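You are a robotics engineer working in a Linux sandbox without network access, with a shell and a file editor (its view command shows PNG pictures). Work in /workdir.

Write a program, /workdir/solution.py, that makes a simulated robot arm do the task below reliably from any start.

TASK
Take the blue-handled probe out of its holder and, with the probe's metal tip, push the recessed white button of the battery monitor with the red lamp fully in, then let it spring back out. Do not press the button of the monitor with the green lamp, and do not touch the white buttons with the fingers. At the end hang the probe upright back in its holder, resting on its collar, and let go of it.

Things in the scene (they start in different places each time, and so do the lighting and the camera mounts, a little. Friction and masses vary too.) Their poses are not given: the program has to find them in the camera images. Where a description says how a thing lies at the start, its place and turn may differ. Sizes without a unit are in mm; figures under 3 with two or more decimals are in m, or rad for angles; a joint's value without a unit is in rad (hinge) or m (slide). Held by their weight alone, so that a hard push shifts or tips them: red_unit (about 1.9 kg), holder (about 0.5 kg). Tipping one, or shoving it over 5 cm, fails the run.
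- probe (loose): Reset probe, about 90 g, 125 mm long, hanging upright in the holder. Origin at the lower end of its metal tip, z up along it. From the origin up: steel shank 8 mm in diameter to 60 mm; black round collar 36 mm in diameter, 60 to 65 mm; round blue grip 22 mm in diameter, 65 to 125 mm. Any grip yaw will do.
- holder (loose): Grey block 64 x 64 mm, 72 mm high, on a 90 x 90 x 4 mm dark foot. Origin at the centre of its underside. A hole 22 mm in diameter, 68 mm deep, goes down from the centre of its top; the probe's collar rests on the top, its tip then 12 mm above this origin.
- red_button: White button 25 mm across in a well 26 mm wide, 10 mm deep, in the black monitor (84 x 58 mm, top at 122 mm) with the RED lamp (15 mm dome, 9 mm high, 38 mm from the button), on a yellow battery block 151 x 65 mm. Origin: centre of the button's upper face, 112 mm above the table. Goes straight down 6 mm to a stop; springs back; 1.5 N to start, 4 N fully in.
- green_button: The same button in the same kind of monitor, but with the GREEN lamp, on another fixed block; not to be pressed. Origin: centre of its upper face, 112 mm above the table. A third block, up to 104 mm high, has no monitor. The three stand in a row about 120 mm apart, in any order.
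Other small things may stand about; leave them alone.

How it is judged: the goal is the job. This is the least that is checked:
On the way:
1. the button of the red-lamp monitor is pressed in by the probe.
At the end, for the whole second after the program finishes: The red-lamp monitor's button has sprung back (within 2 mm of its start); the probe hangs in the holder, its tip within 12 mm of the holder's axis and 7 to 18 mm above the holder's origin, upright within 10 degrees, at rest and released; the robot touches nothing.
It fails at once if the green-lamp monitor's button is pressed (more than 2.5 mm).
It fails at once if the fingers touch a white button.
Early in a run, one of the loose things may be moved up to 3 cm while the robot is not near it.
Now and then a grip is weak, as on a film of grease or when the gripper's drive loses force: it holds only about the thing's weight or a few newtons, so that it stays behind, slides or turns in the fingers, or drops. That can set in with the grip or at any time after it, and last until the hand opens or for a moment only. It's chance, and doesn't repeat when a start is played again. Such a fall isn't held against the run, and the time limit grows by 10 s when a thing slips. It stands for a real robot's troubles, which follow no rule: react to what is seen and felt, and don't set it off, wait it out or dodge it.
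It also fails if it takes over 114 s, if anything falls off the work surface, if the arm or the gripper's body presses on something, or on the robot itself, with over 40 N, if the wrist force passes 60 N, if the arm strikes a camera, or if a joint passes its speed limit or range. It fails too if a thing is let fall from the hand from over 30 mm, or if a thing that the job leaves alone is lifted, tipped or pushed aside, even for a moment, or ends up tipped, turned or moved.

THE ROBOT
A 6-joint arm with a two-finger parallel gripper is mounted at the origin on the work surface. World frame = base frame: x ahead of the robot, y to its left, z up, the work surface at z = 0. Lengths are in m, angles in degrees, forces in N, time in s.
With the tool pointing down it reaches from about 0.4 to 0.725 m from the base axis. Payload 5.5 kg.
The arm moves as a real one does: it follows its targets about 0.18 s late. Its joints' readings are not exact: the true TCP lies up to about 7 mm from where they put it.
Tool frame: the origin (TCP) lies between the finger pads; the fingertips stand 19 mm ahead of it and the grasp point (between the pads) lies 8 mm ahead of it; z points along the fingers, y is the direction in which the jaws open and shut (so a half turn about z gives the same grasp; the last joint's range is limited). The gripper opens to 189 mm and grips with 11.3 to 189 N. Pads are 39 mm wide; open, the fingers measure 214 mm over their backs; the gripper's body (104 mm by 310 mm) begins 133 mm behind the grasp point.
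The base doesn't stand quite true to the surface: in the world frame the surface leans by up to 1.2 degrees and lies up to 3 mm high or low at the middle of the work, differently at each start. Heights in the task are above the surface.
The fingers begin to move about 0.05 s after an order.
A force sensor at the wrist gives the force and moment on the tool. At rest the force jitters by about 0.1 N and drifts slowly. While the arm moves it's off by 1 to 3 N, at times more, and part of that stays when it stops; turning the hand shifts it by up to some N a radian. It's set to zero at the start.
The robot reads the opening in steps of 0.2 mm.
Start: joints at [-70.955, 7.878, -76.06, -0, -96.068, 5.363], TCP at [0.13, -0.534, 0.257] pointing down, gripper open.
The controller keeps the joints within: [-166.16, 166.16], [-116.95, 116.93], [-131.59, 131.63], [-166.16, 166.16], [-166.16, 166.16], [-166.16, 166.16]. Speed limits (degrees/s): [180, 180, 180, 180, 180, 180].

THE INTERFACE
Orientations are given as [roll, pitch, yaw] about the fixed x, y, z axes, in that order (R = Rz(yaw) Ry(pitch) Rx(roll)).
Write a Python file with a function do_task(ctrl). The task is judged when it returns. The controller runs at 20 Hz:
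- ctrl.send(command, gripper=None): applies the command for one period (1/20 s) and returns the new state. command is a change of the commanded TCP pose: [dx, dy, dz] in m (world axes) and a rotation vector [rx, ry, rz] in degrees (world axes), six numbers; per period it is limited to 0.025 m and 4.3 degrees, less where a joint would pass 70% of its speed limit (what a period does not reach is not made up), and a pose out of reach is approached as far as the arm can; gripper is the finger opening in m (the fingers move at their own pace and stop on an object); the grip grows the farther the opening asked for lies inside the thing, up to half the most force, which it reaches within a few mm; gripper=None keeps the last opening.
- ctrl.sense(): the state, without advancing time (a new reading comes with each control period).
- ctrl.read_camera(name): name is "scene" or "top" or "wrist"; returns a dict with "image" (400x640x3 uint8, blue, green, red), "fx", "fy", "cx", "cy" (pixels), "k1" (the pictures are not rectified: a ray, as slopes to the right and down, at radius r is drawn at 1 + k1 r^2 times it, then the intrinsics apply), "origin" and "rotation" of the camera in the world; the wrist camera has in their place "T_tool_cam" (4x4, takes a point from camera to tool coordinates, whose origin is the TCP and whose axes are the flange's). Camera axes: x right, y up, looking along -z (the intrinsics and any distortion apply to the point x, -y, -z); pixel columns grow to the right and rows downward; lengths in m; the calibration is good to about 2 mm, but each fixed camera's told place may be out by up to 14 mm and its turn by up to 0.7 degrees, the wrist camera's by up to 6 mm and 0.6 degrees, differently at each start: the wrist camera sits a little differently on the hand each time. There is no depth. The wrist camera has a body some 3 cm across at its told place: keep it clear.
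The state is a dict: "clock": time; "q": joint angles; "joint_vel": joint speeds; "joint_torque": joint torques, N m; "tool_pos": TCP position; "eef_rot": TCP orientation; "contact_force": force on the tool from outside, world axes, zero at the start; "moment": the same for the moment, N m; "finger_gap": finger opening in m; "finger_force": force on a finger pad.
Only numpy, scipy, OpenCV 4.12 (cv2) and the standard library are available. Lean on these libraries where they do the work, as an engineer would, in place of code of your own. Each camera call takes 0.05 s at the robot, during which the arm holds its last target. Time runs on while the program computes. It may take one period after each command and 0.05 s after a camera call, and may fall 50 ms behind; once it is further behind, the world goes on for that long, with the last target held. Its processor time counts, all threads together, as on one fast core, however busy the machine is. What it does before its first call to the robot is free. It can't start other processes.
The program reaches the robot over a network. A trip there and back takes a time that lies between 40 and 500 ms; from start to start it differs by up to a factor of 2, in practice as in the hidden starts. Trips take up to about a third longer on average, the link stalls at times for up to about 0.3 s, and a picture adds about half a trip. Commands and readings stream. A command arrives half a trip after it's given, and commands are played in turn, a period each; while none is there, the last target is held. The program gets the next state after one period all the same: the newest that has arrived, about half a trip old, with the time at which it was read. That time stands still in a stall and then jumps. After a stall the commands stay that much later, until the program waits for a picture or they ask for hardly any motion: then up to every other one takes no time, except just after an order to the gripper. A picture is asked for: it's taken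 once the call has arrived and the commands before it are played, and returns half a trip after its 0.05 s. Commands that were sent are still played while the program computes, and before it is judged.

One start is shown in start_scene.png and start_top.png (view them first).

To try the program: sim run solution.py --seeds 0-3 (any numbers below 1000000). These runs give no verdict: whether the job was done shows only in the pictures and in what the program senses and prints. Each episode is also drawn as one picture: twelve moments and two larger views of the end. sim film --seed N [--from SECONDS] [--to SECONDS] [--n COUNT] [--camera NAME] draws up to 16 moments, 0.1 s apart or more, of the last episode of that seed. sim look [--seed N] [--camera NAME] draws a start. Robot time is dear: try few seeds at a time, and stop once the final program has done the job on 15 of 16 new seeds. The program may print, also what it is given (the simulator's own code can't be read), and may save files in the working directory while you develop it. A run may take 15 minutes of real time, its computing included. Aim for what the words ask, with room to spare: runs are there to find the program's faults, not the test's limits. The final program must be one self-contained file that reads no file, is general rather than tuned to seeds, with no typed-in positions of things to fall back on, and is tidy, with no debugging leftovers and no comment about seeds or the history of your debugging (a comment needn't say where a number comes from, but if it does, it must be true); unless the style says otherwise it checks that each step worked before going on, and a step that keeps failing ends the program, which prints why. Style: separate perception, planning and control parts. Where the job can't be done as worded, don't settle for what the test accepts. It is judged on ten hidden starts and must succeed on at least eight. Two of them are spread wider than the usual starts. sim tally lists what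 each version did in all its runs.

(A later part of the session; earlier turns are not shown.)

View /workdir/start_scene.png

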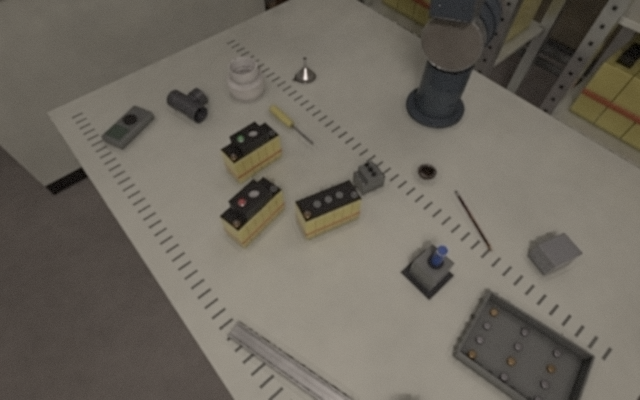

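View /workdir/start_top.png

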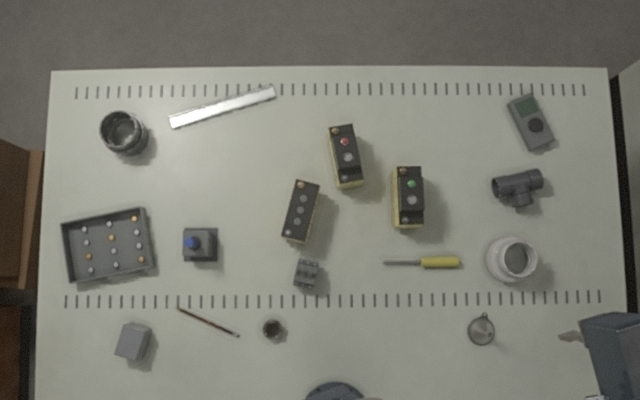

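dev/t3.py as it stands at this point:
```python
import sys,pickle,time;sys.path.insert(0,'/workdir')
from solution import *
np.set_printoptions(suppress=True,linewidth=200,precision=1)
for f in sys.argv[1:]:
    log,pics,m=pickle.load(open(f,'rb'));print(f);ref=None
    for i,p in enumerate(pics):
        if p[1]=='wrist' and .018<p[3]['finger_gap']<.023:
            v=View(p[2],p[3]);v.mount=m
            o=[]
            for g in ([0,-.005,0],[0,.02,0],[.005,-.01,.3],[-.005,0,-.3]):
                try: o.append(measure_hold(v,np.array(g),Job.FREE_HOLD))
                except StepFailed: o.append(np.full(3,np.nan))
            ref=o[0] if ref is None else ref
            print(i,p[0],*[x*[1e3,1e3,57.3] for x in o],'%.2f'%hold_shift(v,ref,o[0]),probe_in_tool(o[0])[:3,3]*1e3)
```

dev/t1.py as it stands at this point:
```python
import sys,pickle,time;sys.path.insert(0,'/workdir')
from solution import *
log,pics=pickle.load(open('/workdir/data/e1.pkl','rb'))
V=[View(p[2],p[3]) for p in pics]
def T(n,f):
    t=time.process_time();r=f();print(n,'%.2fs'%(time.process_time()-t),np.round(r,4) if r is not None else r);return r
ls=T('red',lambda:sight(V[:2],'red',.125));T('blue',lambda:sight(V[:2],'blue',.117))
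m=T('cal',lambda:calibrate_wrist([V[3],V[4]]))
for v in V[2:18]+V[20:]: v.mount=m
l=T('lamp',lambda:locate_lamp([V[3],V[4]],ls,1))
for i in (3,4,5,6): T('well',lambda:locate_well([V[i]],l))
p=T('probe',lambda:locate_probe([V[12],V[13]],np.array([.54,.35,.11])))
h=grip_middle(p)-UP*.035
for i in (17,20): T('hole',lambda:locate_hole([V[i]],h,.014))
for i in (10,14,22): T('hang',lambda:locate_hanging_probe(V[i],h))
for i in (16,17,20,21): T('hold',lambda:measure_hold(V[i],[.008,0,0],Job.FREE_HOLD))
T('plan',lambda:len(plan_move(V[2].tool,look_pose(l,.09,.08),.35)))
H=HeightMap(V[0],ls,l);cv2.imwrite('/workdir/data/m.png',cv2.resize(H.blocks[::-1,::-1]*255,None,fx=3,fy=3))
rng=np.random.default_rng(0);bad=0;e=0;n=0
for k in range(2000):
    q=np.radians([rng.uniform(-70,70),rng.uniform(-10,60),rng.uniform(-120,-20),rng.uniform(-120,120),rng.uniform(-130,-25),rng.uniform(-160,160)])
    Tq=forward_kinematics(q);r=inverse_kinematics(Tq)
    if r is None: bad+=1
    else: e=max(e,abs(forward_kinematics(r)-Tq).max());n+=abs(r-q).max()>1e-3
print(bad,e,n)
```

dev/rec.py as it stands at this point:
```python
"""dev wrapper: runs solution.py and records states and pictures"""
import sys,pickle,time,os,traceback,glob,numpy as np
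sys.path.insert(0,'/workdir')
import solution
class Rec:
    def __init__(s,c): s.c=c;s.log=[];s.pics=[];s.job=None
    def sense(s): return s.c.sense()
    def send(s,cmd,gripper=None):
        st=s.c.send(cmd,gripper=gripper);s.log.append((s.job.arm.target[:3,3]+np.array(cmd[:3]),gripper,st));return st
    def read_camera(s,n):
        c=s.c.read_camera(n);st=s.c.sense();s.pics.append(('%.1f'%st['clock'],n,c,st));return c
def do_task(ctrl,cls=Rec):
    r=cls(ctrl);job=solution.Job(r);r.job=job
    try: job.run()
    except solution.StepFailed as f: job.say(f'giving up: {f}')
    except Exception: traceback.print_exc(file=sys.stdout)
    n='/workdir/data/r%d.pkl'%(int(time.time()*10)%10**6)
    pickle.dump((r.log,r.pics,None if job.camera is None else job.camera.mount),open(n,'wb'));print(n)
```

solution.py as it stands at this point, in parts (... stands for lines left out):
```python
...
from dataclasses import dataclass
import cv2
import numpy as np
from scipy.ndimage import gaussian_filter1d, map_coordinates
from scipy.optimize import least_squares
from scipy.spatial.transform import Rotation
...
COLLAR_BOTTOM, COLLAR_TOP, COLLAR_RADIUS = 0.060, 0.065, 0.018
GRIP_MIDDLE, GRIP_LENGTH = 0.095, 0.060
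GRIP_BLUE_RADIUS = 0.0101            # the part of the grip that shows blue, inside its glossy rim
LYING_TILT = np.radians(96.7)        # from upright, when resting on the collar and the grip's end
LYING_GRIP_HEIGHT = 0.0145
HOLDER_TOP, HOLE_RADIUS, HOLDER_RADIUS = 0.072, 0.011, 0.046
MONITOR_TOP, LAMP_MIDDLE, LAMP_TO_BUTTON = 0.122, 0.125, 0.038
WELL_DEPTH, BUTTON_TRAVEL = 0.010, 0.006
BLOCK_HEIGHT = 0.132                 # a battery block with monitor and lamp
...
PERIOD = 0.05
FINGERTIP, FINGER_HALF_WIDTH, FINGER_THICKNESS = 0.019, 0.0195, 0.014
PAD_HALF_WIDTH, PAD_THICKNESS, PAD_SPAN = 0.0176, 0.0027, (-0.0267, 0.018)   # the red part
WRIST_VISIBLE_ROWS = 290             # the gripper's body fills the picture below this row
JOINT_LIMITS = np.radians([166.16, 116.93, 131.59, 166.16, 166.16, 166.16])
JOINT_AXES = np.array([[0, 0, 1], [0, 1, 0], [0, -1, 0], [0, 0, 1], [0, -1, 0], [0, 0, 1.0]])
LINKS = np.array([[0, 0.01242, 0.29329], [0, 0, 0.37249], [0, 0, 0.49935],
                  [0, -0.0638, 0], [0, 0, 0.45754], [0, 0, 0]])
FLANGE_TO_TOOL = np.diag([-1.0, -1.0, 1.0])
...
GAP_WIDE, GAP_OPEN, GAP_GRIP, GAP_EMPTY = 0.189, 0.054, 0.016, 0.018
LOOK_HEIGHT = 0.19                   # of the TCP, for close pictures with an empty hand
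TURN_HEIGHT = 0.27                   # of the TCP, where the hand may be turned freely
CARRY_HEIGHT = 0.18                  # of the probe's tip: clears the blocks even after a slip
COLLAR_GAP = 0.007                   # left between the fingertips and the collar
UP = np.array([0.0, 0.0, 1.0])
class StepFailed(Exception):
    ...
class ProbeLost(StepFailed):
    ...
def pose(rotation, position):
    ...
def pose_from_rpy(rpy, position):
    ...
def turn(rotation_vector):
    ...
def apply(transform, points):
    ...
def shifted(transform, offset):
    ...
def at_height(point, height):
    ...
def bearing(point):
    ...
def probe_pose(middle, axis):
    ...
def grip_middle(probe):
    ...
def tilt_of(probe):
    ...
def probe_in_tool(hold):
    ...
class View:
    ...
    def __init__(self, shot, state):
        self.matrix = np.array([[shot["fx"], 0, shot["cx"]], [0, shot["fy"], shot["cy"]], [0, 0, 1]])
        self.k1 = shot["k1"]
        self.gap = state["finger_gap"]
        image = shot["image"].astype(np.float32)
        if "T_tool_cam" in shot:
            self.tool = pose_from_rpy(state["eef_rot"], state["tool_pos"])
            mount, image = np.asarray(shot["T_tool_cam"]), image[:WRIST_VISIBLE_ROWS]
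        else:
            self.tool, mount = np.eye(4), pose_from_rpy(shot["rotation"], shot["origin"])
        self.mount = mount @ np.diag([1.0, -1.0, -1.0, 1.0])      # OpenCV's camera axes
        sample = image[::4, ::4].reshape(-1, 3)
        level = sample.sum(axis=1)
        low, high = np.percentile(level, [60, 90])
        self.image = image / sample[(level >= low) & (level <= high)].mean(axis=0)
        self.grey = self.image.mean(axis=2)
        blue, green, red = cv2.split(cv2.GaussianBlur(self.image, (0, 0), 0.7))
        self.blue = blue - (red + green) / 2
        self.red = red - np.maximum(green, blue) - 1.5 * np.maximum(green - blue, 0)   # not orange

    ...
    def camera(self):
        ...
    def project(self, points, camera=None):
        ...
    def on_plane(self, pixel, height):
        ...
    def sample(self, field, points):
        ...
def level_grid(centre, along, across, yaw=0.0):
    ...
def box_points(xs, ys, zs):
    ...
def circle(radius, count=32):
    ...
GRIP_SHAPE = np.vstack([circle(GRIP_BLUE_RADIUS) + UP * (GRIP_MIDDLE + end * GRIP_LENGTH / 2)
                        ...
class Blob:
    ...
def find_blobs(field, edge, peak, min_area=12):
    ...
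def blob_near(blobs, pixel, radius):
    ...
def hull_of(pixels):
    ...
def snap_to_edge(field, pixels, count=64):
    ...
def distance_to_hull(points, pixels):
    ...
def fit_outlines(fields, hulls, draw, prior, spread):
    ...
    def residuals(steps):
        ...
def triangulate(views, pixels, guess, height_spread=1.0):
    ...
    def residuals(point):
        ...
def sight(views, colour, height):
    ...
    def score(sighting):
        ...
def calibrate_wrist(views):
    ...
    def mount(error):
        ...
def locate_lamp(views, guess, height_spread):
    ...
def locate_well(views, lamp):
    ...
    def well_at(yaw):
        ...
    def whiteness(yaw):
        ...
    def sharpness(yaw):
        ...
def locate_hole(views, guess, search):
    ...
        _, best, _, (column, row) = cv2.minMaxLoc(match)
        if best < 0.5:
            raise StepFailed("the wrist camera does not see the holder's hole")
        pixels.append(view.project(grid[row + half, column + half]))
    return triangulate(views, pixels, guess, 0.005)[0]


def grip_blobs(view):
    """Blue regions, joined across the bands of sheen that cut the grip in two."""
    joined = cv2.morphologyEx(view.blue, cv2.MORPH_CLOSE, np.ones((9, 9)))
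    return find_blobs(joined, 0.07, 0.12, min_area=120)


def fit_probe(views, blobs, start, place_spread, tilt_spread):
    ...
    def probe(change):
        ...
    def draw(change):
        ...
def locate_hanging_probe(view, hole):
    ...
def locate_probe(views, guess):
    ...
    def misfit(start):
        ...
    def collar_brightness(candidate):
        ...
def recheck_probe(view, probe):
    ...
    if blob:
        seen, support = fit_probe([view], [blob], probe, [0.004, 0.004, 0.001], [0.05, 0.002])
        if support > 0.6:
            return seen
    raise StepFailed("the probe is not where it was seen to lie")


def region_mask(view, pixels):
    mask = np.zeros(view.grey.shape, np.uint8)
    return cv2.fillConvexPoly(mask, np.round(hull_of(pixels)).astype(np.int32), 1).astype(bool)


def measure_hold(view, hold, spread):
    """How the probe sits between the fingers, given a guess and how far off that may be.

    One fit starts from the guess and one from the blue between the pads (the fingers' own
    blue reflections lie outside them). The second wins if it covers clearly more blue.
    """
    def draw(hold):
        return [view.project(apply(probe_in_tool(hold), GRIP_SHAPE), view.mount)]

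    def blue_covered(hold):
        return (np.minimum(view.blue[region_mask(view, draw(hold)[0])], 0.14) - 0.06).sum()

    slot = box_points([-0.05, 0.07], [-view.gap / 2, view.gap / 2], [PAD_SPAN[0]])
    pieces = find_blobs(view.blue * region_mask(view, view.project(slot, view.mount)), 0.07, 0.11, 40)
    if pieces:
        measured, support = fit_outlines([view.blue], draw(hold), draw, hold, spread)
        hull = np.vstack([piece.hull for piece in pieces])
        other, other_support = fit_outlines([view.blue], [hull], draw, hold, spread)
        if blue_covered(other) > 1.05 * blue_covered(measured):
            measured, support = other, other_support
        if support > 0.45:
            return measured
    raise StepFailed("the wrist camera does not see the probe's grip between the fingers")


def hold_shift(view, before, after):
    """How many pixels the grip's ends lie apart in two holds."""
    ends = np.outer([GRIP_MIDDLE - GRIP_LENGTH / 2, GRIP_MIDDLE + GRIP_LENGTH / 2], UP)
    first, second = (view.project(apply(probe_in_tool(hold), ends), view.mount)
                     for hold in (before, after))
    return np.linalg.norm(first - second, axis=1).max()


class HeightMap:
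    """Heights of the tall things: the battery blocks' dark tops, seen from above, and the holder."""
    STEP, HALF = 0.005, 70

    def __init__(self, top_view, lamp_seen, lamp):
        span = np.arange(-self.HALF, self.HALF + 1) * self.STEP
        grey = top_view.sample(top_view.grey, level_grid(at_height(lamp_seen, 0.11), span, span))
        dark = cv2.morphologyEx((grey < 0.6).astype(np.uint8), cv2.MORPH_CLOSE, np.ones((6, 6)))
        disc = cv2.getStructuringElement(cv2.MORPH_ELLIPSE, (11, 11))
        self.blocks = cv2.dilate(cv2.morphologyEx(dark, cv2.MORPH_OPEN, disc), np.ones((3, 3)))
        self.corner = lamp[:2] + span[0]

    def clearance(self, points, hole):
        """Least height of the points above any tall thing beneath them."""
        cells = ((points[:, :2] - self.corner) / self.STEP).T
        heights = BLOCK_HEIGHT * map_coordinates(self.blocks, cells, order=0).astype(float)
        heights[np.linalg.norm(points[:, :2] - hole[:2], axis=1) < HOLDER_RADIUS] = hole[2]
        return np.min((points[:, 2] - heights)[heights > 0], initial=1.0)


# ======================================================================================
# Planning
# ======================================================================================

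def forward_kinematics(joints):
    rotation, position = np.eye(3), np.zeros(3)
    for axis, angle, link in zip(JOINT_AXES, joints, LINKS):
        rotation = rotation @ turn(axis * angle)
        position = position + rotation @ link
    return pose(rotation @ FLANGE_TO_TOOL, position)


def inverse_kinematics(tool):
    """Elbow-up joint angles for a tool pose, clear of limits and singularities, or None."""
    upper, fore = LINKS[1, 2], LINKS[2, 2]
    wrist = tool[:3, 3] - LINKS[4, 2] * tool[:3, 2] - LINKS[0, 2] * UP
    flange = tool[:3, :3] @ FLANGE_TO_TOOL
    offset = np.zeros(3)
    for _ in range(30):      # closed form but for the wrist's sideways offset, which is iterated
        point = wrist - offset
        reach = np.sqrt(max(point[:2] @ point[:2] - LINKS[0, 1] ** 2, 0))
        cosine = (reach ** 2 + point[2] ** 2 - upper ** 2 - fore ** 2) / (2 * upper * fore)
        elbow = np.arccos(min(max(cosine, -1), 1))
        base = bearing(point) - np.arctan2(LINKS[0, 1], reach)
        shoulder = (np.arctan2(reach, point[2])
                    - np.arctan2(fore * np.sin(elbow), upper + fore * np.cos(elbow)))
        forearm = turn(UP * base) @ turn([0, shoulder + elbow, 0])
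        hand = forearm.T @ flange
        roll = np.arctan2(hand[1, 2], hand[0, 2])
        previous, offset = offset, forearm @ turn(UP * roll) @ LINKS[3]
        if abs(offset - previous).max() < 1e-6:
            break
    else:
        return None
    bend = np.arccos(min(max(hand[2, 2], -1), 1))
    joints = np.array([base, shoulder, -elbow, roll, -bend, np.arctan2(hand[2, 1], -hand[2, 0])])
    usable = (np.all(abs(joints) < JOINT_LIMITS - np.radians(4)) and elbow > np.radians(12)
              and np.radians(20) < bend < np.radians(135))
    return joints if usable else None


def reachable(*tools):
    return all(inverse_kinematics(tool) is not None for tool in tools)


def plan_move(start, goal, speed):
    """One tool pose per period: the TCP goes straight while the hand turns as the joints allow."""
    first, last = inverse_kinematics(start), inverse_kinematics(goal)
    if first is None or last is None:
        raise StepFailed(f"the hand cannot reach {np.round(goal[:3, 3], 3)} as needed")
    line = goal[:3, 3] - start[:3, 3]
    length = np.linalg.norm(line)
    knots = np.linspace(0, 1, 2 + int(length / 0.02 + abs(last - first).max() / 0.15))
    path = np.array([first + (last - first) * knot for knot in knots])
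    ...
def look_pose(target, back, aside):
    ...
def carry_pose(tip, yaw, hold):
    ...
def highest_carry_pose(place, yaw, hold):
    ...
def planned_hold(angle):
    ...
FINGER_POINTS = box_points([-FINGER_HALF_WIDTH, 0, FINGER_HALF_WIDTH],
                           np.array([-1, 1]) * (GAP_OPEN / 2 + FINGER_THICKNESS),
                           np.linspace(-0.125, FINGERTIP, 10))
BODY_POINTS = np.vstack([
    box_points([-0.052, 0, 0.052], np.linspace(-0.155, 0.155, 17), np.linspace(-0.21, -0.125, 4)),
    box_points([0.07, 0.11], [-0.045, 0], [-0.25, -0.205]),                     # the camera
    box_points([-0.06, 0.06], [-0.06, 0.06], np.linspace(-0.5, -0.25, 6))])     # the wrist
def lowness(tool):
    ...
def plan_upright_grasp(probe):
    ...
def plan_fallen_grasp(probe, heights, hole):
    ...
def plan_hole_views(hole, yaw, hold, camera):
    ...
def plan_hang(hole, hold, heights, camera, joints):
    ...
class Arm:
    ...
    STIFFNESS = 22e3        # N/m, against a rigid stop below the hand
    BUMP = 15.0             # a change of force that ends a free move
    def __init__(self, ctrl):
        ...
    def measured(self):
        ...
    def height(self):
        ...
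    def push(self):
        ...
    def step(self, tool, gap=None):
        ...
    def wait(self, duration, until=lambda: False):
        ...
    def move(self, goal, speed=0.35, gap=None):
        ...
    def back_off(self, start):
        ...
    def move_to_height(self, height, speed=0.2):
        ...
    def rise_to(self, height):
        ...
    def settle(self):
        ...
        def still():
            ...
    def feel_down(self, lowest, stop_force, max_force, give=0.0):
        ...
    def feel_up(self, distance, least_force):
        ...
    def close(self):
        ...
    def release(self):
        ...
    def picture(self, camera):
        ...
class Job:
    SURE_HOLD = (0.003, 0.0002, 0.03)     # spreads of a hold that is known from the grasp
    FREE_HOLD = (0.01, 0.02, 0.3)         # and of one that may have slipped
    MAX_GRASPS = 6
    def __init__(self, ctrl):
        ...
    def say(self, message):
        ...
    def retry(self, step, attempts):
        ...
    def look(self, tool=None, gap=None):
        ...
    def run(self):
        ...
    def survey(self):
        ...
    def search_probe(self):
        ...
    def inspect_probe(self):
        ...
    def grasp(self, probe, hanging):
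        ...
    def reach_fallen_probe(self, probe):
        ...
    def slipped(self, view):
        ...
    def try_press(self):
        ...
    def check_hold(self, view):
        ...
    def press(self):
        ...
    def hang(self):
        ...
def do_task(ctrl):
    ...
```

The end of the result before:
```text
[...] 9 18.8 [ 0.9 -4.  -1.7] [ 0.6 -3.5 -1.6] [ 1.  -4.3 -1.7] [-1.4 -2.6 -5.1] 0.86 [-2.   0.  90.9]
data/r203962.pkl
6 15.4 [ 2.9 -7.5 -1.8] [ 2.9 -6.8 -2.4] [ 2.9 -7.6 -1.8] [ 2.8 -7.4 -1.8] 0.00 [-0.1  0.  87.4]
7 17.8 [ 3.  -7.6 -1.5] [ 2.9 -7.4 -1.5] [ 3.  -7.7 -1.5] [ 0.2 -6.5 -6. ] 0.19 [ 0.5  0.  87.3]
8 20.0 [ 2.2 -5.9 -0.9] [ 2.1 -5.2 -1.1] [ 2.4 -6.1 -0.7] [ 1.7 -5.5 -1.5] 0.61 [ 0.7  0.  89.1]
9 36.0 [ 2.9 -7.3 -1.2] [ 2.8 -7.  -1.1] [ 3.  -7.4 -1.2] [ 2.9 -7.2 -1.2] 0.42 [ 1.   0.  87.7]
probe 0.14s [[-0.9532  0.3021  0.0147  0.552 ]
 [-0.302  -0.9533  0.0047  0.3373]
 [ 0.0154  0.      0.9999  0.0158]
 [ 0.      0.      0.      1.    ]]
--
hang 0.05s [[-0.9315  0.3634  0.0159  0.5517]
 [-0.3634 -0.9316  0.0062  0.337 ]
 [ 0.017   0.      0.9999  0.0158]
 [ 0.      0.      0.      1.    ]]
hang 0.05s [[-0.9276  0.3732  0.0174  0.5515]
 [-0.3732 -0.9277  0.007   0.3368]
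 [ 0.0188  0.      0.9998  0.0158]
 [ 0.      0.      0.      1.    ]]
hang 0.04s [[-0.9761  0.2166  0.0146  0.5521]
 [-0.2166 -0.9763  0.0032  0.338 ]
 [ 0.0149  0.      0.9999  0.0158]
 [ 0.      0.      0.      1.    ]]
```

```bash
cd /workdir; cat > dev/t4.py <<'E'
import sys,pickle,time;sys.path.insert(0,'/workdir')
from solution import *
np.set_printoptions(suppress=True,linewidth=200,precision=2)
rows=[[],[],[]]
for f,ii in(('r203419',(6,7,8,9)),('r203962',(9,))):
  log,pics,m=pickle.load(open(f'data/{f}.pkl','rb'))
  for i in ii:
    p=pics[i];v=View(p[2],p[3]);v.mount=m;x,y=347,235
    B=np.s_[y-38:y+37,x-28:x+28];up=lambda a:cv2.resize(a,None,fx=5,fy=5,interpolation=cv2.INTER_NEAREST)
    rows[0].append(up(p[2]['image'][B]));rows[1].append(up(cv2.applyColorMap(np.clip(v.blue[B]*700+70,0,255).astype(np.uint8),cv2.COLORMAP_TURBO)))
    b,g,r=cv2.split(cv2.GaussianBlur(v.image,(0,0),.7))
    rows[2].append(up(cv2.applyColorMap(np.clip((b-g)[B]*700+70,0,255).astype(np.uint8),cv2.COLORMAP_TURBO)))
    if i==7: print(v.blue[205:245,342],v.grey[205:245,342])
cv2.imwrite('data/m.png',np.vstack([np.hstack(r) for r in rows]))
E
python3 dev/t4.py
```

View /workdir/data/m.png

```text
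[0.01 0.01 0.   0.   0.   0.   0.01 0.01 0.02 0.03 0.05 0.07 0.08 0.08 0.09 0.08 0.08 0.07 0.07 0.06 0.06 0.06 0.06 0.06 0.06 0.06 0.05 0.05 0.04 0.03 0.04 0.05 0.07 0.09 0.11 0.12 0.12 0.13 0.13
 0.13] [1.14 0.47 0.29 0.25 0.3  0.33 0.31 0.3  0.31 0.31 0.36 0.36 0.38 0.36 0.41 0.41 0.45 0.46 0.44 0.46 0.46 0.47 0.52 0.52 0.51 0.49 0.5  0.48 0.46 0.6  0.6  0.28 0.44 0.47 0.41 0.31 0.34 0.33 0.35
 0.33]
```

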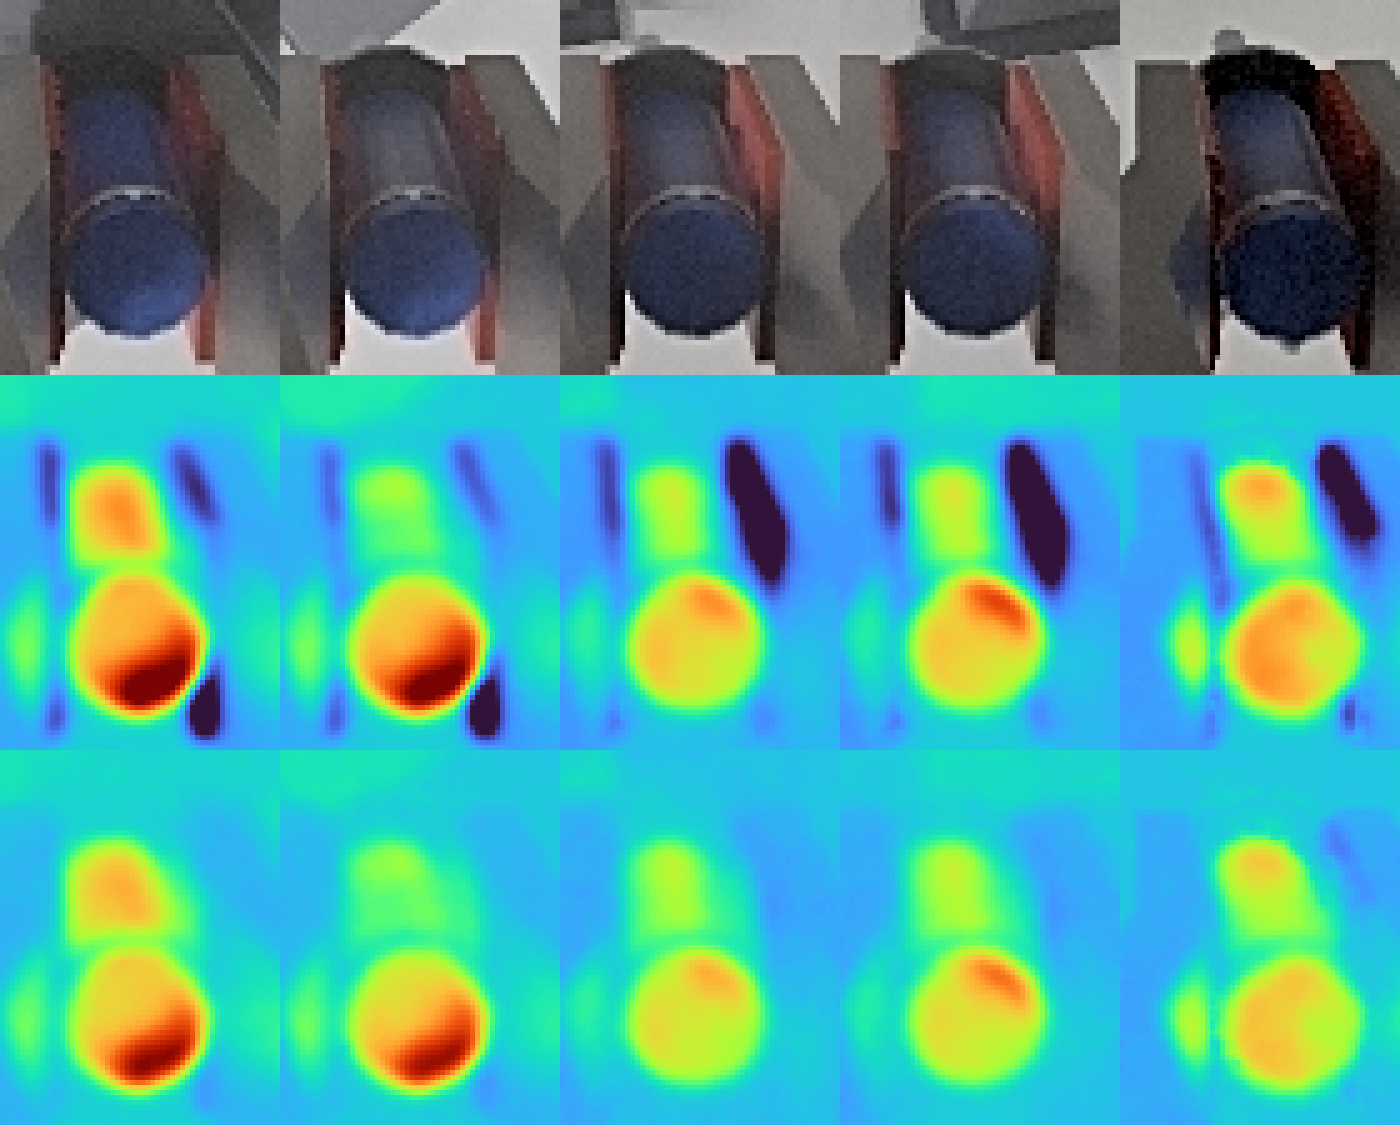

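```bash
cd /workdir; python3 - <<'E'
s=open('solution.py').read()
def rep(a,b):
    global s
    assert s.count(a)==1,(s.count(a),a)
    s=s.replace(a,b)
def between(a,b,new):
    global s
    i=s.index(a);j=s.index(b,i);s=s[:i]+new+s[j:]
rep("self.blue = blue - (red + green) / 2","self.blue = blue - np.maximum(green, (red + green) / 2 - 0.1)")
rep("self.blue = blue - np.maximum(green, (red + green) / 2 - 0.1)","self.blue = blue - green")
between('def grip_blobs','def hold_shift','''def region_mask(view, pixels):
    mask = np.zeros(view.grey.shape, np.uint8)
    return cv2.fillConvexPoly(mask, np.round(hull_of(pixels)).astype(np.int32), 1).astype(bool)


def grip_blob(view, pixel, radius, level=0.07, mask=True):
    """The blue region near a pixel, joined across the band of sheen that cuts the grip in two."""
    joined = cv2.morphologyEx(view.blue * mask, cv2.MORPH_CLOSE, np.ones((7, 7)))
    return blob_near(find_blobs(joined, level, 0.085, min_area=120), pixel, radius)


def fit_grip(views, draw, prior, spread, radius, mask=True):
    """Fit the grip's outline; returns the parameters and their support (0 if no grip shows).

    Shade and sheen can leave the grip's flank hardly blue, so fits start from the prior and from
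    the regions at several levels of blue. Another beats the prior's if it covers clearly more.
    """
    def blue_covered(parameters):
        return sum((np.minimum(view.blue[region_mask(view, shape)], 0.09) - 0.04).sum()
                   for view, shape in zip(views, draw(parameters)))

    expected = draw(np.asarray(prior))
    found = [[grip_blob(view, shape.mean(axis=0), radius, level, mask)
              for view, shape in zip(views, expected)] for level in (0.045, 0.075)]
    starts = [[blob.hull for blob in blobs] for blobs in found if all(blobs)]
    if not starts:
        return np.asarray(prior), 0.0
    fits = [fit_outlines([view.blue for view in views], hulls, draw, prior, spread)
            for hulls in [expected] + starts]
    best = max(fits, key=lambda fit: blue_covered(fit[0]))
    return best if blue_covered(best[0]) > 1.08 * blue_covered(fits[0][0]) else fits[0]


def fit_probe(views, start, place_spread, tilt_spread):
    """Refine a probe pose against wrist pictures; returns it and its support."""
    def probe(change):
        rotation = start[:3, :3] @ turn([*change[3:], 0])
        return pose(rotation, grip_middle(start) + change[:3] - GRIP_MIDDLE * rotation[:, 2])

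    def draw(change):
        shape = apply(probe(change), GRIP_SHAPE)
        return [view.project(shape) for view in views]

    change, support = fit_grip(views, draw, np.zeros(5), [*place_spread, *tilt_spread], 25)
    fitted = probe(change)
    return probe_pose(grip_middle(fitted), fitted[:3, 2]), support


def locate_hanging_probe(view, hole):
    """The probe's pose if one picture shows it upright and resting in the hole, else None."""
    seated = probe_pose(hole + UP * (GRIP_MIDDLE - COLLAR_BOTTOM), UP)
    probe, support = fit_probe([view], seated, [0.01, 0.01, 0.0001], [0.05, 0.05])
    resting = tilt_of(probe) < np.radians(5) and np.hypot(*(probe[:2, 3] - hole[:2])) < 0.011
    return probe if resting and support > 0.7 else None


def locate_probe(views, guess):
    """The probe's pose, however it lies, from two or more wrist pictures."""
    blobs = [grip_blob(view, view.project(guess), 130) for view in views]
    if not all(blobs):
        raise StepFailed("the wrist camera does not see the probe's grip")
    middle, _ = triangulate(views, [blob.centre for blob in blobs], guess)
    ends = [views[0].on_plane(pixel, middle[2]) for pixel in blobs[0].hull]
    lengthwise = np.linalg.svd(ends - np.mean(ends, axis=0))[2][0]
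    starts = [probe_pose(middle, UP * np.cos(tilt) + lengthwise * np.sin(tilt))
              for tilt in np.radians(np.arange(0, 180, 10))]

    def misfit(start):
        return sum(abs(distance_to_hull(blob.hull, view.project(apply(start, GRIP_SHAPE)))).mean()
                   for view, blob in zip(views, blobs))

    probe, support = fit_probe(views, min(starts, key=misfit), [0.02] * 3, [0.5] * 2)
    if support < 0.6:
        raise StepFailed("the pictures of the probe disagree")
    middle, axis = grip_middle(probe), probe[:3, 2] * np.sign(probe[2, 2])

    def collar_brightness(candidate):
        rim = apply(candidate, circle(COLLAR_RADIUS - 0.003) + UP * (COLLAR_BOTTOM + COLLAR_TOP) / 2)
        return np.mean([view.sample(view.grey, rim) for view in views])

    if axis[2] > np.cos(np.radians(60)):
        return probe_pose(middle, axis)
    return min(probe_pose(middle, axis), probe_pose(middle, -axis), key=collar_brightness)


def recheck_probe(view, probe):
    """The pose of a probe that was seen before, as one more picture shows it."""
    seen, support = fit_probe([view], probe, [0.004, 0.004, 0.001], [0.05, 0.002])
    if support < 0.6:
        raise StepFailed("the probe is not where it was seen to lie")
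    return seen


def measure_hold(view, hold, spread):
    """How the probe sits between the fingers, given a guess and how far off that may be."""
    def draw(hold):
        return [view.project(apply(probe_in_tool(hold), GRIP_SHAPE), view.mount)]

    slot = box_points([-0.05, 0.07], [-view.gap / 2, view.gap / 2], [PAD_SPAN[0]])
    between_pads = region_mask(view, view.project(slot, view.mount))    # the fingers mirror blue too
    measured, support = fit_grip([view], draw, hold, spread, 60, between_pads)
    if support < 0.45:
        raise StepFailed("the wrist camera does not see the probe's grip between the fingers")
    return measured


''')
open('solution.py','w').write(s)
E
cat >> dev/t3.py <<'E'
    V=[View(p[2],p[3]) for p in pics[:6]]
    for v in V[2:]: v.mount=m
    g=sight(V[:2],'blue',.117);t=time.process_time();p=locate_probe(V[4:6],g);print(g*1e3,grip_middle(p)*1e3,p[:3,2]*57.3,time.process_time()-t,fit_probe(V[4:6],p,[.01]*3,[.1]*2)[1])
E
python3 dev/t3.py data/r*.pkl; python3 dev/t1.py | grep -A3 -E "blue|probe|hang|hold"
```

```text
data/r203419.pkl
6 13.3 [ 0.5 -4.3 -1.8] [ 0.4 -3.8 -1.8] [ 0.6 -4.4 -1.7] [-0.6 -4.2 -4. ] 0.00 [-2.5  0.  90.7]
7 15.4 [ 0.5 -3.8 -1.2] [ 0.4 -3.4 -1.1] [ 0.6 -4.  -1.2] [ 0.5 -3.7 -1.2] 0.50 [-1.5  0.  91.1]
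8 17.1 [ 0.1 -2.9 -1.8] [-0.7 -0.5 -1.9] [ 0.1 -2.9 -1.8] [-0.1 -2.6 -1.8] 0.37 [-2.9  0.  92. ]
9 18.8 [ 0.2 -2.9 -1.8] [-0.3 -1.4 -1.7] [ 0.3 -3.  -1.8] [ 0.2 -2.8 -1.8] 0.55 [-2.8  0.  92. ]
[540.9 354.8 117. ] [553.4 337.3 109.1] [ 0.5  0.5 57.3] 0.37199910499999955 0.953125
data/r203962.pkl
6 15.4 [ 2.7 -7.4 -1.7] [ 2.8 -6.7 -2.2] [ 2.8 -7.4 -1.7] [ 2.7 -7.3 -1.7] 0.00 [-0.1  0.  87.6]
7 17.8 [ 2.7 -7.4 -1.4] [ 2.8 -7.1 -1.5] [ 2.8 -7.5 -1.4] [ 0.  -6.6 -6.3] 0.20 [ 0.4  0.  87.6]
8 20.0 [ 2.1 -6.  -1. ] [ 1.9 -5.  -1.2] [ 2.2 -6.1 -1. ] [ 2.1 -5.9 -1.1] 0.43 [ 0.4  0.  89. ]
9 36.0 [ 2.7 -7.1 -1.1] [ 2.7 -6.7 -1.2] [ 2.8 -7.3 -1.1] [ 2.7 -7.  -1.2] 0.40 [ 0.8  0.  87.9]
[451.9 238.7 117. ] [442.4 235.  115.6] [ 0.1 -0.6 57.3] 0.30711029200000084 0.9375
blue 0.01s [0.5408 0.3547 0.117 ]
cal 0.28s [[ 5.000e-04 -9.699e-01 -2.434e-01  9.140e-02]
 [ 1.000e+00 -3.000e-04  3.100e-03 -1.940e-02]
 [-3.100e-03 -2.434e-01  9.699e-01 -2.236e-01]
--
probe 0.26s [[-0.9595  0.2815  0.014   0.552 ]
 [-0.2815 -0.9596  0.0041  0.3373]
 [ 0.0146  0.      0.9999  0.0158]
 [ 0.      0.      0.      1.    ]]
--
hang 0.12s [[-0.9275  0.3735  0.015   0.5518]
 [-0.3735 -0.9276  0.006   0.337 ]
 [ 0.0162  0.      0.9999  0.0158]
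 [ 0.      0.      0.      1.    ]]
hang 0.11s [[-0.9404  0.3396  0.0173  0.5515]
 [-0.3395 -0.9406  0.0062  0.3369]
 [ 0.0184  0.      0.9998  0.0158]
 [ 0.      0.      0.      1.    ]]
hang 0.15s [[-0.9905  0.1368  0.0131  0.5523]
 [-0.1368 -0.9906  0.0018  0.3381]
 [ 0.0132  0.      0.9999  0.0158]
 [ 0.      0.      0.      1.    ]]
hold 0.10s [ 0.0109 -0.0028 -0.0215]
hold 0.09s [ 0.0111 -0.0029 -0.019 ]
hold 0.09s [ 0.0111 -0.0029 -0.0187]
hold 0.10s [ 0.0111 -0.0029 -0.018 ]
plan 0.08s 47
0 9.991258155261917e-07 0
```

```bash
cd /workdir; python3 - <<'E'
s=open('dev/rec.py').read()
s=s.replace('''    n='/workdir/data/r%d.pkl'%(int(time.time()*10)%10**6)
    pickle.dump''','''    finally:
      n='/workdir/data/r%s.pkl'%os.urandom(3).hex()
      pickle.dump''')
open('dev/rec.py','w').write(s)
E
time sim run dev/rec.py --seeds 2-5
```

```text
seed 2: ran (44.81 s, 0.65 s of it while the program computed)
  peaks (forces smoothed over 0.04 s; joint_speed as a share of its limit): {'wrist_N': 12.88, 'joint_speed': 0.22}
  printed:
    [  6.6 s] red button's well at [ 0.5957 -0.1178  0.1233]
    [ 10.7 s] probe's grip at [0.5475 0.2265 0.1115], 1 degrees from upright
    [ 13.8 s] holding the probe, 0 degrees to the fingers
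    [ 29.3 s] pressed: first touch 11.2 mm down the well, stop 6.2 mm further, felt springing back for 5.7 mm
    [ 40.8 s] let go of the probe in the holder, its collar felt to rest
    [ 43.2 s] done: the button was pressed and the probe hangs in its holder
    /workdir/data/ra42536.pkl
seed 3: ran (38.73 s, 0.62 s of it while the program computed)
  peaks (forces smoothed over 0.04 s; joint_speed as a share of its limit): {'wrist_N': 12.44, 'joint_speed': 0.21}
  printed:
    [  5.9 s] red button's well at [ 0.6151 -0.1518  0.1242]
    [  9.6 s] probe's grip at [0.5326 0.236  0.1102], 1 degrees from upright
    [ 12.5 s] holding the probe, 1 degrees to the fingers
    [ 25.1 s] pressed: first touch 9.3 mm down the well, stop 6.0 mm further, felt springing back for 5.8 mm
    [ 35.0 s] let go of the probe in the holder, its collar felt to rest
    [ 37.2 s] done: the button was pressed and the probe hangs in its holder
    /workdir/data/r7654b7.pkl
seed 4: ran (47.86 s, 0.56 s of it while the program computed)
  peaks (forces smoothed over 0.04 s; joint_speed as a share of its limit): {'wrist_N': 14.68, 'joint_speed': 0.19}
  printed:
    [  7.0 s] red button's well at [ 0.61   -0.2655  0.128 ]
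    [ 12.0 s] probe's grip at [0.6335 0.3079 0.1123], 1 degrees from upright
    [ 15.3 s] holding the probe, -1 degrees to the fingers
    [ 31.4 s] pressed: first touch 8.7 mm down the well, stop 5.9 mm further, felt springing back for 5.1 mm
    [ 43.9 s] let go of the probe in the holder, its collar felt to rest
    [ 46.3 s] done: the button was pressed and the probe hangs in its holder
    /workdir/data/r7bc30f.pkl
seed 5: ran (46.73 s, 0.62 s of it while the program computed)
  peaks (forces smoothed over 0.04 s; joint_speed as a share of its limit): {'wrist_N': 14.97, 'joint_speed': 0.25}
  printed:
    [  7.0 s] red button's well at [ 0.517  -0.0353  0.1234]
    [ 11.0 s] probe's grip at [0.4779 0.2578 0.1146], 1 degrees from upright
    [ 14.3 s] holding the probe, -0 degrees to the fingers
    [ 31.8 s] pressed: first touch 8.4 mm down the well, stop 6.2 mm further, felt springing back for 5.7 mm
    [ 42.8 s] let go of the probe in the holder, its collar felt to rest
    [ 45.2 s] done: the button was pressed and the probe hangs in its holder
    /workdir/data/r568a15.pkl
seed 2 drawn, picture: /workdir/pics/film_10_2.png
seed 3 drawn, picture: /workdir/pics/film_10_3.png
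seed 4 drawn, picture: /workdir/pics/film_10_4.png
seed 5 drawn, picture: /workdir/pics/film_10_5.png
4 run

real	2m32.786s
user	0m0.048s
sys	0m0.086s
```

View /workdir/pics/film_10_5.png

```bash
cd /workdir; python3 dev/t3.py data/ra42536.pkl data/r7654b7.pkl data/r7bc30f.pkl data/r568a15.pkl; python3 - <<'E'
import pickle,numpy as np
np.set_printoptions(suppress=True,linewidth=200)
log,pics,m=pickle.load(open('data/r568a15.pkl','rb'));print([p[0] for p in pics])
for p,g,s in log[::4]:
    t=s['clock']
    if 19<t<43: print('%.2f'%t,(p[2]*1e3).round(2),((s['tool_pos'])*1e3).round(2),s['contact_force'].round(1))
E
```

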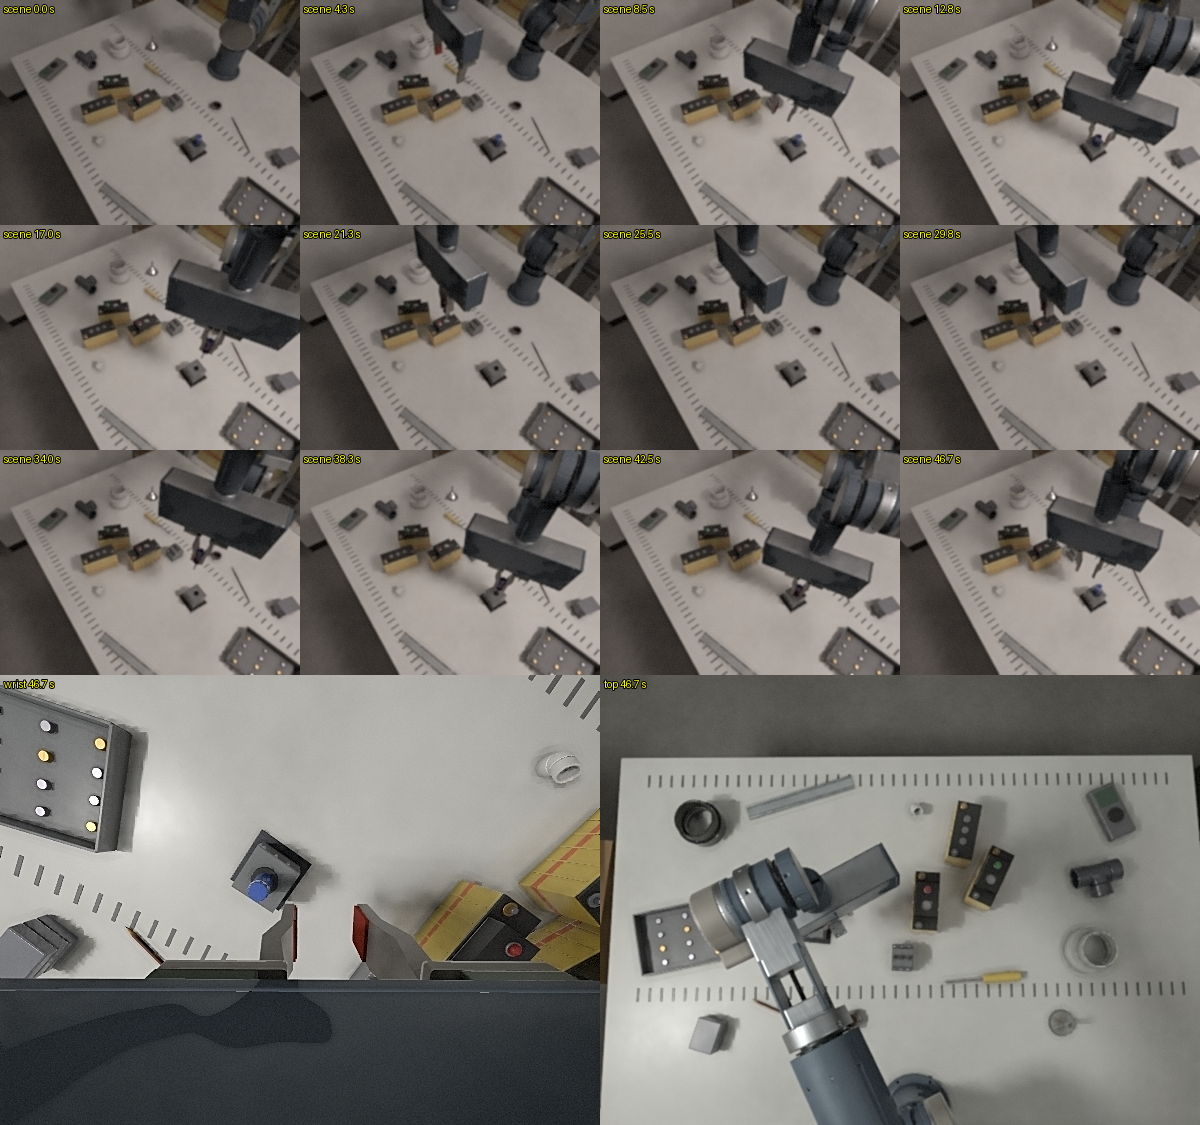

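```text
data/ra42536.pkl
6 13.8 [ 1.2 -7.6 -0.7] [ 1.1 -7.4 -0.6] [ 1.3 -7.8 -0.6] [ 0.2 -7.4 -2.5] 0.00 [ 0.1  0.  87.3]
7 16.2 [ 0.9 -7.  -0.6] [ 0.7 -6.6 -0.6] [ 1.  -7.1 -0.6] [ 0.7 -6.8 -0.8] 0.12 [-0.2  0.  88. ]
8 18.7 [ 1.6 -8.4 -0.5] [ 2.5 -7.5 -2.9] [ 3.1 -9.5  1.5] [ 1.5 -8.3 -0.5] 0.19 [ 0.7  0.  86.6]
9 32.5 [ 1.  -7.4 -0.8] [ 0.9 -7.1 -0.7] [ 1.1 -7.5 -0.8] [ 0.2 -7.  -2.3] 0.15 [-0.3  0.  87.6]
[561.7 230.  117. ] [547.5 226.5 111.5] [-0.7 -0.2 57.3] 0.2947985280000003 0.96875
data/r7654b7.pkl
6 12.5 [ 0.8 -5.2  0.4] [ 0.8 -4.1 -0.5] [ 0.8 -5.3  0.4] [ 0.7 -5.2  0.2] 0.00 [ 1.4  0.  89.8]
7 14.7 [ 0.9 -5.2  0.3] [ 1.  -4.3 -0.4] [ 0.9 -5.3  0.3] [ 0.9 -5.1  0.3] 0.23 [ 1.4  0.  89.8]
8 17.2 [ 1.9 -8.  -0.5] [ 1.7 -7.5 -0.3] [ 2.  -8.1 -0.5] [ 1.8 -7.8 -0.5] 0.63 [ 1.1  0.  87. ]
9 28.2 [ 1.  -5.4  0.3] [ 1.  -4.5 -0.4] [ 1.  -5.5  0.3] [ 1.  -5.4  0.3] 0.24 [ 1.4  0.  89.6]
[534.  227.1 117. ] [532.6 236.  110.2] [-1.3 -0.2 57.3] 0.35361302199999933 0.96875
data/r7bc30f.pkl
6 15.3 [ 1.4 -5.6 -1.5] [ 1.2 -5.2 -1.4] [ 1.4 -5.7 -1.5] [ 0.5 -5.2 -2.9] 0.00 [-1.1  0.  89.3]
7 17.7 [ 1.2 -5.1 -1.3] [ 1.  -4.4 -1.3] [ 1.2 -5.2 -1.3] [ 1.1 -4.9 -1.3] 0.16 [-1.   0.  89.9]
8 21.5 [ 1.1 -5.5 -1.2] [ 1.  -5.  -1.3] [ 1.2 -5.7 -1.2] [ 1.1 -5.4 -1.2] 0.46 [-0.8  0.  89.4]
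9 35.5 [ 1.2 -5.1 -1.3] [ 1.  -4.5 -1.3] [ 1.2 -5.2 -1.3] [ 1.1 -4.9 -1.3] 0.16 [-1.   0.  89.9]
[621.9 303.8 117. ] [633.5 307.9 112.3] [ 0.5  0.5 57.3] 0.37868869399999916 0.984375
data/r568a15.pkl
6 14.3 [ 1.9 -7.6 -1. ] [ 2.1 -7.1 -1.8] [ 2.  -7.7 -1. ] [ 1.9 -7.5 -1. ] 0.00 [ 0.3  0.  87.4]
7 16.7 [ 2.3 -8.1 -0.8] [ 2.6 -7.8 -1.5] [ 2.4 -8.2 -0.8] [ 2.3 -7.9 -0.8] 0.40 [ 1.1  0.  86.9]
8 19.1 [ 1.6 -6.8 -0.5] [ 1.5 -5.9 -0.7] [ 1.6 -6.9 -0.5] [ 1.5 -6.7 -0.5] 0.37 [ 0.8  0.  88.2]
9 34.7 [ 1.9 -7.2 -0.7] [ 2.2 -6.9 -1.4] [ 2.  -7.3 -0.8] [ 0.4 -5.6 -2.4] 0.31 [ 0.7  0.  87.8]
[477.6 257.  117. ] [477.9 257.8 114.6] [-0.2 -0.6 57.3] 0.6141607130000004 0.9375
['0.8', '1.5', '5.0', '7.0', '9.2', '11.0', '14.3', '16.7', '19.1', '34.7', '45.2']
19.29 266.08 [466.54 -31.58 271.39] [-1.  -1.7 -0.5]
19.44 251.3 [466.55 -31.65 271.36] [-1.  -1.6 -0.4]
19.68 240.0 [466.8  -31.72 271.34] [-1.2 -1.1 -0.4]
19.85 235.93 [471.8  -32.44 264.37] [-2.6 -0.7 -0.9]
20.07 225.64 [494.25 -34.17 251.41] [-2.6 -2.2  0.3]
20.28 217.8 [511.48 -35.51 241.7 ] [-0.  -1.9 -2.1]
20.49 217.37 [517.4  -35.74 238.47] [-0.8 -1.5 -0.5]
20.63 217.37 [519.16 -35.7  233.46] [-0.9 -1.4 -0.5]
20.83 217.37 [517.12 -35.76 221.87] [-1.  -1.7 -1.1]
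21.09 217.37 [516.18 -36.09 217.7 ] [-0.7 -2.1 -0.5]
21.27 217.37 [516.04 -36.22 217.38] [-0.7 -2.  -0.1]
21.50 215.87 [515.98 -36.23 217.3 ] [-0.7 -1.7 -0.3]
21.71 215.29 [515.95 -36.24 217.27] [-0.7 -1.7 -0.4]
21.84 215.28 [515.95 -36.23 217.26] [-0.7 -1.7 -0.3]
22.10 214.78 [516.03 -36.22 216.36] [-0.4 -1.7 -0.6]
22.30 213.82 [516.01 -36.23 215.77] [-0.7 -1.4 -0.6]
22.48 213.75 [516.03 -36.23 215.73] [-0.8 -1.4 -0.5]
22.71 213.31 [516.03 -36.22 215.09] [-0.9 -1.4 -0.5]
22.91 212.56 [516.02 -36.23 214.42] [-0.9 -1.5 -0.6]
23.02 212.27 [516.02 -36.23 214.25] [-0.9 -1.5 -0.5]
23.31 212.2 [516.02 -36.23 213.87] [-1.3 -0.6 -0.8]
23.48 212.07 [516.   -36.43 213.22] [-1.1 -1.6 -0.4]
23.70 212.07 [515.99 -36.43 212.69] [-1.2 -1.9 -0.7]
23.88 211.07 [516.   -36.43 212.57] [-1.  -1.7 -0.7]
24.07 209.07 [516.   -36.43 212.48] [-1.1 -1.9 -0.6]
24.29 208.48 [516.   -36.42 212.43] [-1.1 -1.8 -0.3]
24.51 207.7 [515.99 -36.43 211.39] [-1.2 -1.8 -0.7]
24.68 206.4 [516.02 -36.43 210.04] [-0.7 -1.7 -0.8]
24.90 205.22 [516.03 -36.43 209.07] [-0.7 -1.9 -0.4]
25.04 204.73 [516.04 -36.44 208.48] [-1.  -1.7 -0.5]
25.31 203.2 [516.02 -36.43 206.78] [-0.9 -1.9 -0.7]
25.46 202.22 [516.05 -36.43 206.  ] [-1.1 -1.5  0.8]
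25.67 201.01 [516.05 -36.43 205.35] [-0.9 -1.4  1.4]
25.84 201.01 [516.06 -36.43 204.2 ] [-1.  -1.3  1.7]
25.97 201.01 [516.06 -36.42 203.48] [-1.1 -1.3  2.1]
26.31 201.01 [516.06 -36.43 201.83] [-1.1 -1.1  2.4]
26.50 200.82 [516.06 -36.43 201.69] [-0.7 -0.9  2.7]
26.70 200.78 [516.06 -36.41 201.67] [-0.8 -0.9  2.8]
26.84 200.76 [516.05 -36.43 201.64] [-0.8 -0.9  2.8]
27.04 200.63 [516.06 -36.42 201.5 ] [-0.8 -0.9  2.7]
27.30 200.54 [516.05 -36.42 201.43] [-0.9 -0.7  2.7]
27.45 200.51 [516.05 -36.27 201.41] [-0.7 -2.5  2.8]
27.71 200.43 [516.07 -36.23 201.28] [-1.1 -2.6  2.7]
27.90 200.31 [516.05 -36.22 201.2 ] [-0.9 -2.4  2.8]
28.10 200.27 [516.05 -36.22 201.16] [-0.7 -2.6  2.8]
28.28 200.22 [516.06 -36.23 201.07] [-0.9 -2.4  2.6]
28.44 200.1 [516.06 -36.22 200.99] [-0.9 -2.5  2.9]
28.68 200.05 [516.06 -36.22 200.93] [-1.2 -2.4  3. ]
28.90 199.74 [516.01 -35.84 200.6 ] [-0.6 -2.8  3. ]
29.07 199.69 [516.11 -35.84 200.59] [-1.4 -2.6  3.3]
29.27 199.69 [516.12 -35.84 200.59] [-1.4 -2.7  3.1]
29.51 199.12 [516.01 -35.84 200.  ] [-0.5 -2.3  4.1]
29.66 199.09 [516.02 -35.84 200.  ] [-0.7 -2.4  4.1]
29.85 199.09 [516.02 -35.84 200.  ] [-0.6 -2.6  4. ]
30.06 199.09 [516.09 -35.85 199.95] [-1.  -2.7  6.5]
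30.26 200.26 [516.11 -35.85 199.75] [-1.6 -2.3 12. ]
30.50 201.86 [516.12 -35.84 199.76] [-1.7 -2.4 12.1]
30.68 203.46 [516.12 -35.85 199.75] [-1.6 -2.4 12.2]
30.88 205.06 [516.11 -35.85 199.75] [-1.6 -2.2 12.2]
30.97 206.66 [516.12 -35.84 199.75] [-1.6 -2.2 12. ]
31.27 208.26 [515.67 -35.86 199.75] [ 2.  -2.2 11.7]
31.49 209.86 [514.09 -35.89 200.02] [ 0.2 -1.8  2.8]
31.69 211.46 [514.14 -35.89 203.49] [-1.4 -2.1  1.6]
31.89 214.02 [515.44 -35.84 207.07] [-1.  -2.  -0.5]
32.11 237.85 [515.86 -35.84 209.62] [-1.2 -1.7 -0.9]
32.24 265.9 [515.94 -35.82 210.89] [-0.8 -1.5 -0.5]
32.51 270.98 [515.91 -35.82 215.6 ] [-0.9 -2.  -1.9]
32.71 270.98 [516.06 -35.83 232.11] [-1.5 -1.4 -2.8]
32.90 270.98 [516.32 -35.82 257.77] [-0.7 -2.4  0.1]
33.08 270.98 [515.87 -34.49 269.3 ] [-0.9 -4.1  0.7]
33.26 270.98 [514.46 -15.21 273.01] [ 0.2 -2.3  1.7]
33.40 270.98 [508.01  15.54 274.  ] [-1.4 -5.5 -0.2]
33.57 270.98 [497.16  63.89 274.17] [-1.4 -3.6 -0. ]
33.91 270.98 [468.7  171.5  272.24] [-3.1 -3.  -1.9]
34.75 270.1 [450.81 243.11 271.37] [-0.8 -2.7 -0.6]
34.97 253.38 [450.77 243.24 271.35] [-1.  -2.6 -0.6]
35.12 228.21 [450.75 243.28 271.36] [-0.7 -2.7 -0.5]
35.36 211.48 [451.16 243.57 270.13] [-2.  -3.1  0. ]
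35.57 206.69 [459.63 248.76 258.4 ] [-1.3 -3.  -0.3]
35.76 193.72 [466.47 253.4  236.77] [-1.3 -2.2 -1.3]
35.97 179.67 [474.   257.45 216.38] [ 0.2 -2.7 -1.6]
36.17 173.09 [476.29 257.99 208.9 ] [-0.6 -2.2 -0.5]
36.32 173.09 [476.61 257.9  200.92] [-0.6 -2.   0.3]
36.56 173.09 [476.58 257.77 184.19] [-0.7 -2.6 -0.6]
36.67 173.09 [476.53 257.73 177.88] [-0.8 -3.1 -1.2]
36.97 173.09 [476.56 257.74 173.73] [-0.9 -2.6 -0.5]
37.16 172.59 [476.59 257.76 173.61] [-0.9 -2.6 -0.7]
37.19 171.08 [476.58 257.75 173.6 ] [-0.9 -2.7 -0.6]
37.51 171.04 [476.56 257.75 173.57] [-0.9 -2.7 -0.7]
37.73 171.04 [476.55 257.75 173.57] [-0.9 -2.8 -0.5]
37.96 170.25 [476.6  257.77 172.28] [-0.6 -2.3 -0.2]
38.11 169.11 [476.52 257.73 171.51] [-0.6 -2.3 -0.6]
38.37 168.89 [476.55 257.74 171.37] [-0.7 -2.4 -0.4]
38.57 168.26 [476.56 257.75 170.54] [-1.  -3.  -0.6]
38.77 167.79 [476.57 257.75 169.75] [-0.7 -2.8 -0.7]
38.97 167.79 [476.57 257.77 169.47] [-0.8 -2.5 -0.7]
39.13 167.79 [476.54 257.73 168.79] [-0.7 -2.9 -0.2]
39.34 162.5 [476.53 257.74 168.23] [-0.9 -2.5 -0.6]
39.52 149.7 [476.54 257.74 168.18] [-0.7 -2.6 -0.4]
39.72 134.01 [476.56 257.75 167.95] [-0.9 -2.7  0.2]
39.97 120.06 [476.65 257.82 160.53] [-0.9 -2.5  0.7]
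40.17 112.46 [476.62 257.78 147.28] [ 0.5 -2.3 -0.3]
40.37 112.09 [476.34 258.09 131.97] [-1.4 -2.7 -0.2]
40.58 112.09 [476.31 258.07 118.83] [-1.3 -2.8 -0.9]
40.74 112.09 [476.27 258.04 113.67] [-0.8 -2.7 -1. ]
40.96 111.23 [476.35 258.1  112.64] [-0.9 -2.8 -0.2]
41.13 111.12 [476.35 258.09 112.54] [-0.8 -2.6  0.1]
41.25 111.09 [476.34 258.08 112.51] [-0.7 -2.6 -0.1]
41.48 110.49 [476.33 258.09 111.93] [-0.7 -2.6 -0.3]
41.77 110.16 [476.32 258.07 111.5 ] [-0.7 -2.3 -0.4]
41.96 110.05 [476.32 258.08 111.41] [-0.8 -2.6 -0.4]
42.13 109.85 [476.36 258.1  111.22] [-1.9 -3.6  7.1]
42.35 109.85 [476.39 258.1  111.18] [-2.9 -4.6 12.5]
42.54 109.85 [476.39 258.09 111.17] [-3.4 -5.  14.8]
42.77 109.85 [476.31 258.06 110.19] [-1.  -2.5  0.1]
42.92 127.94 [476.3  258.07 110.16] [-0.9 -2.6  0.2]
```

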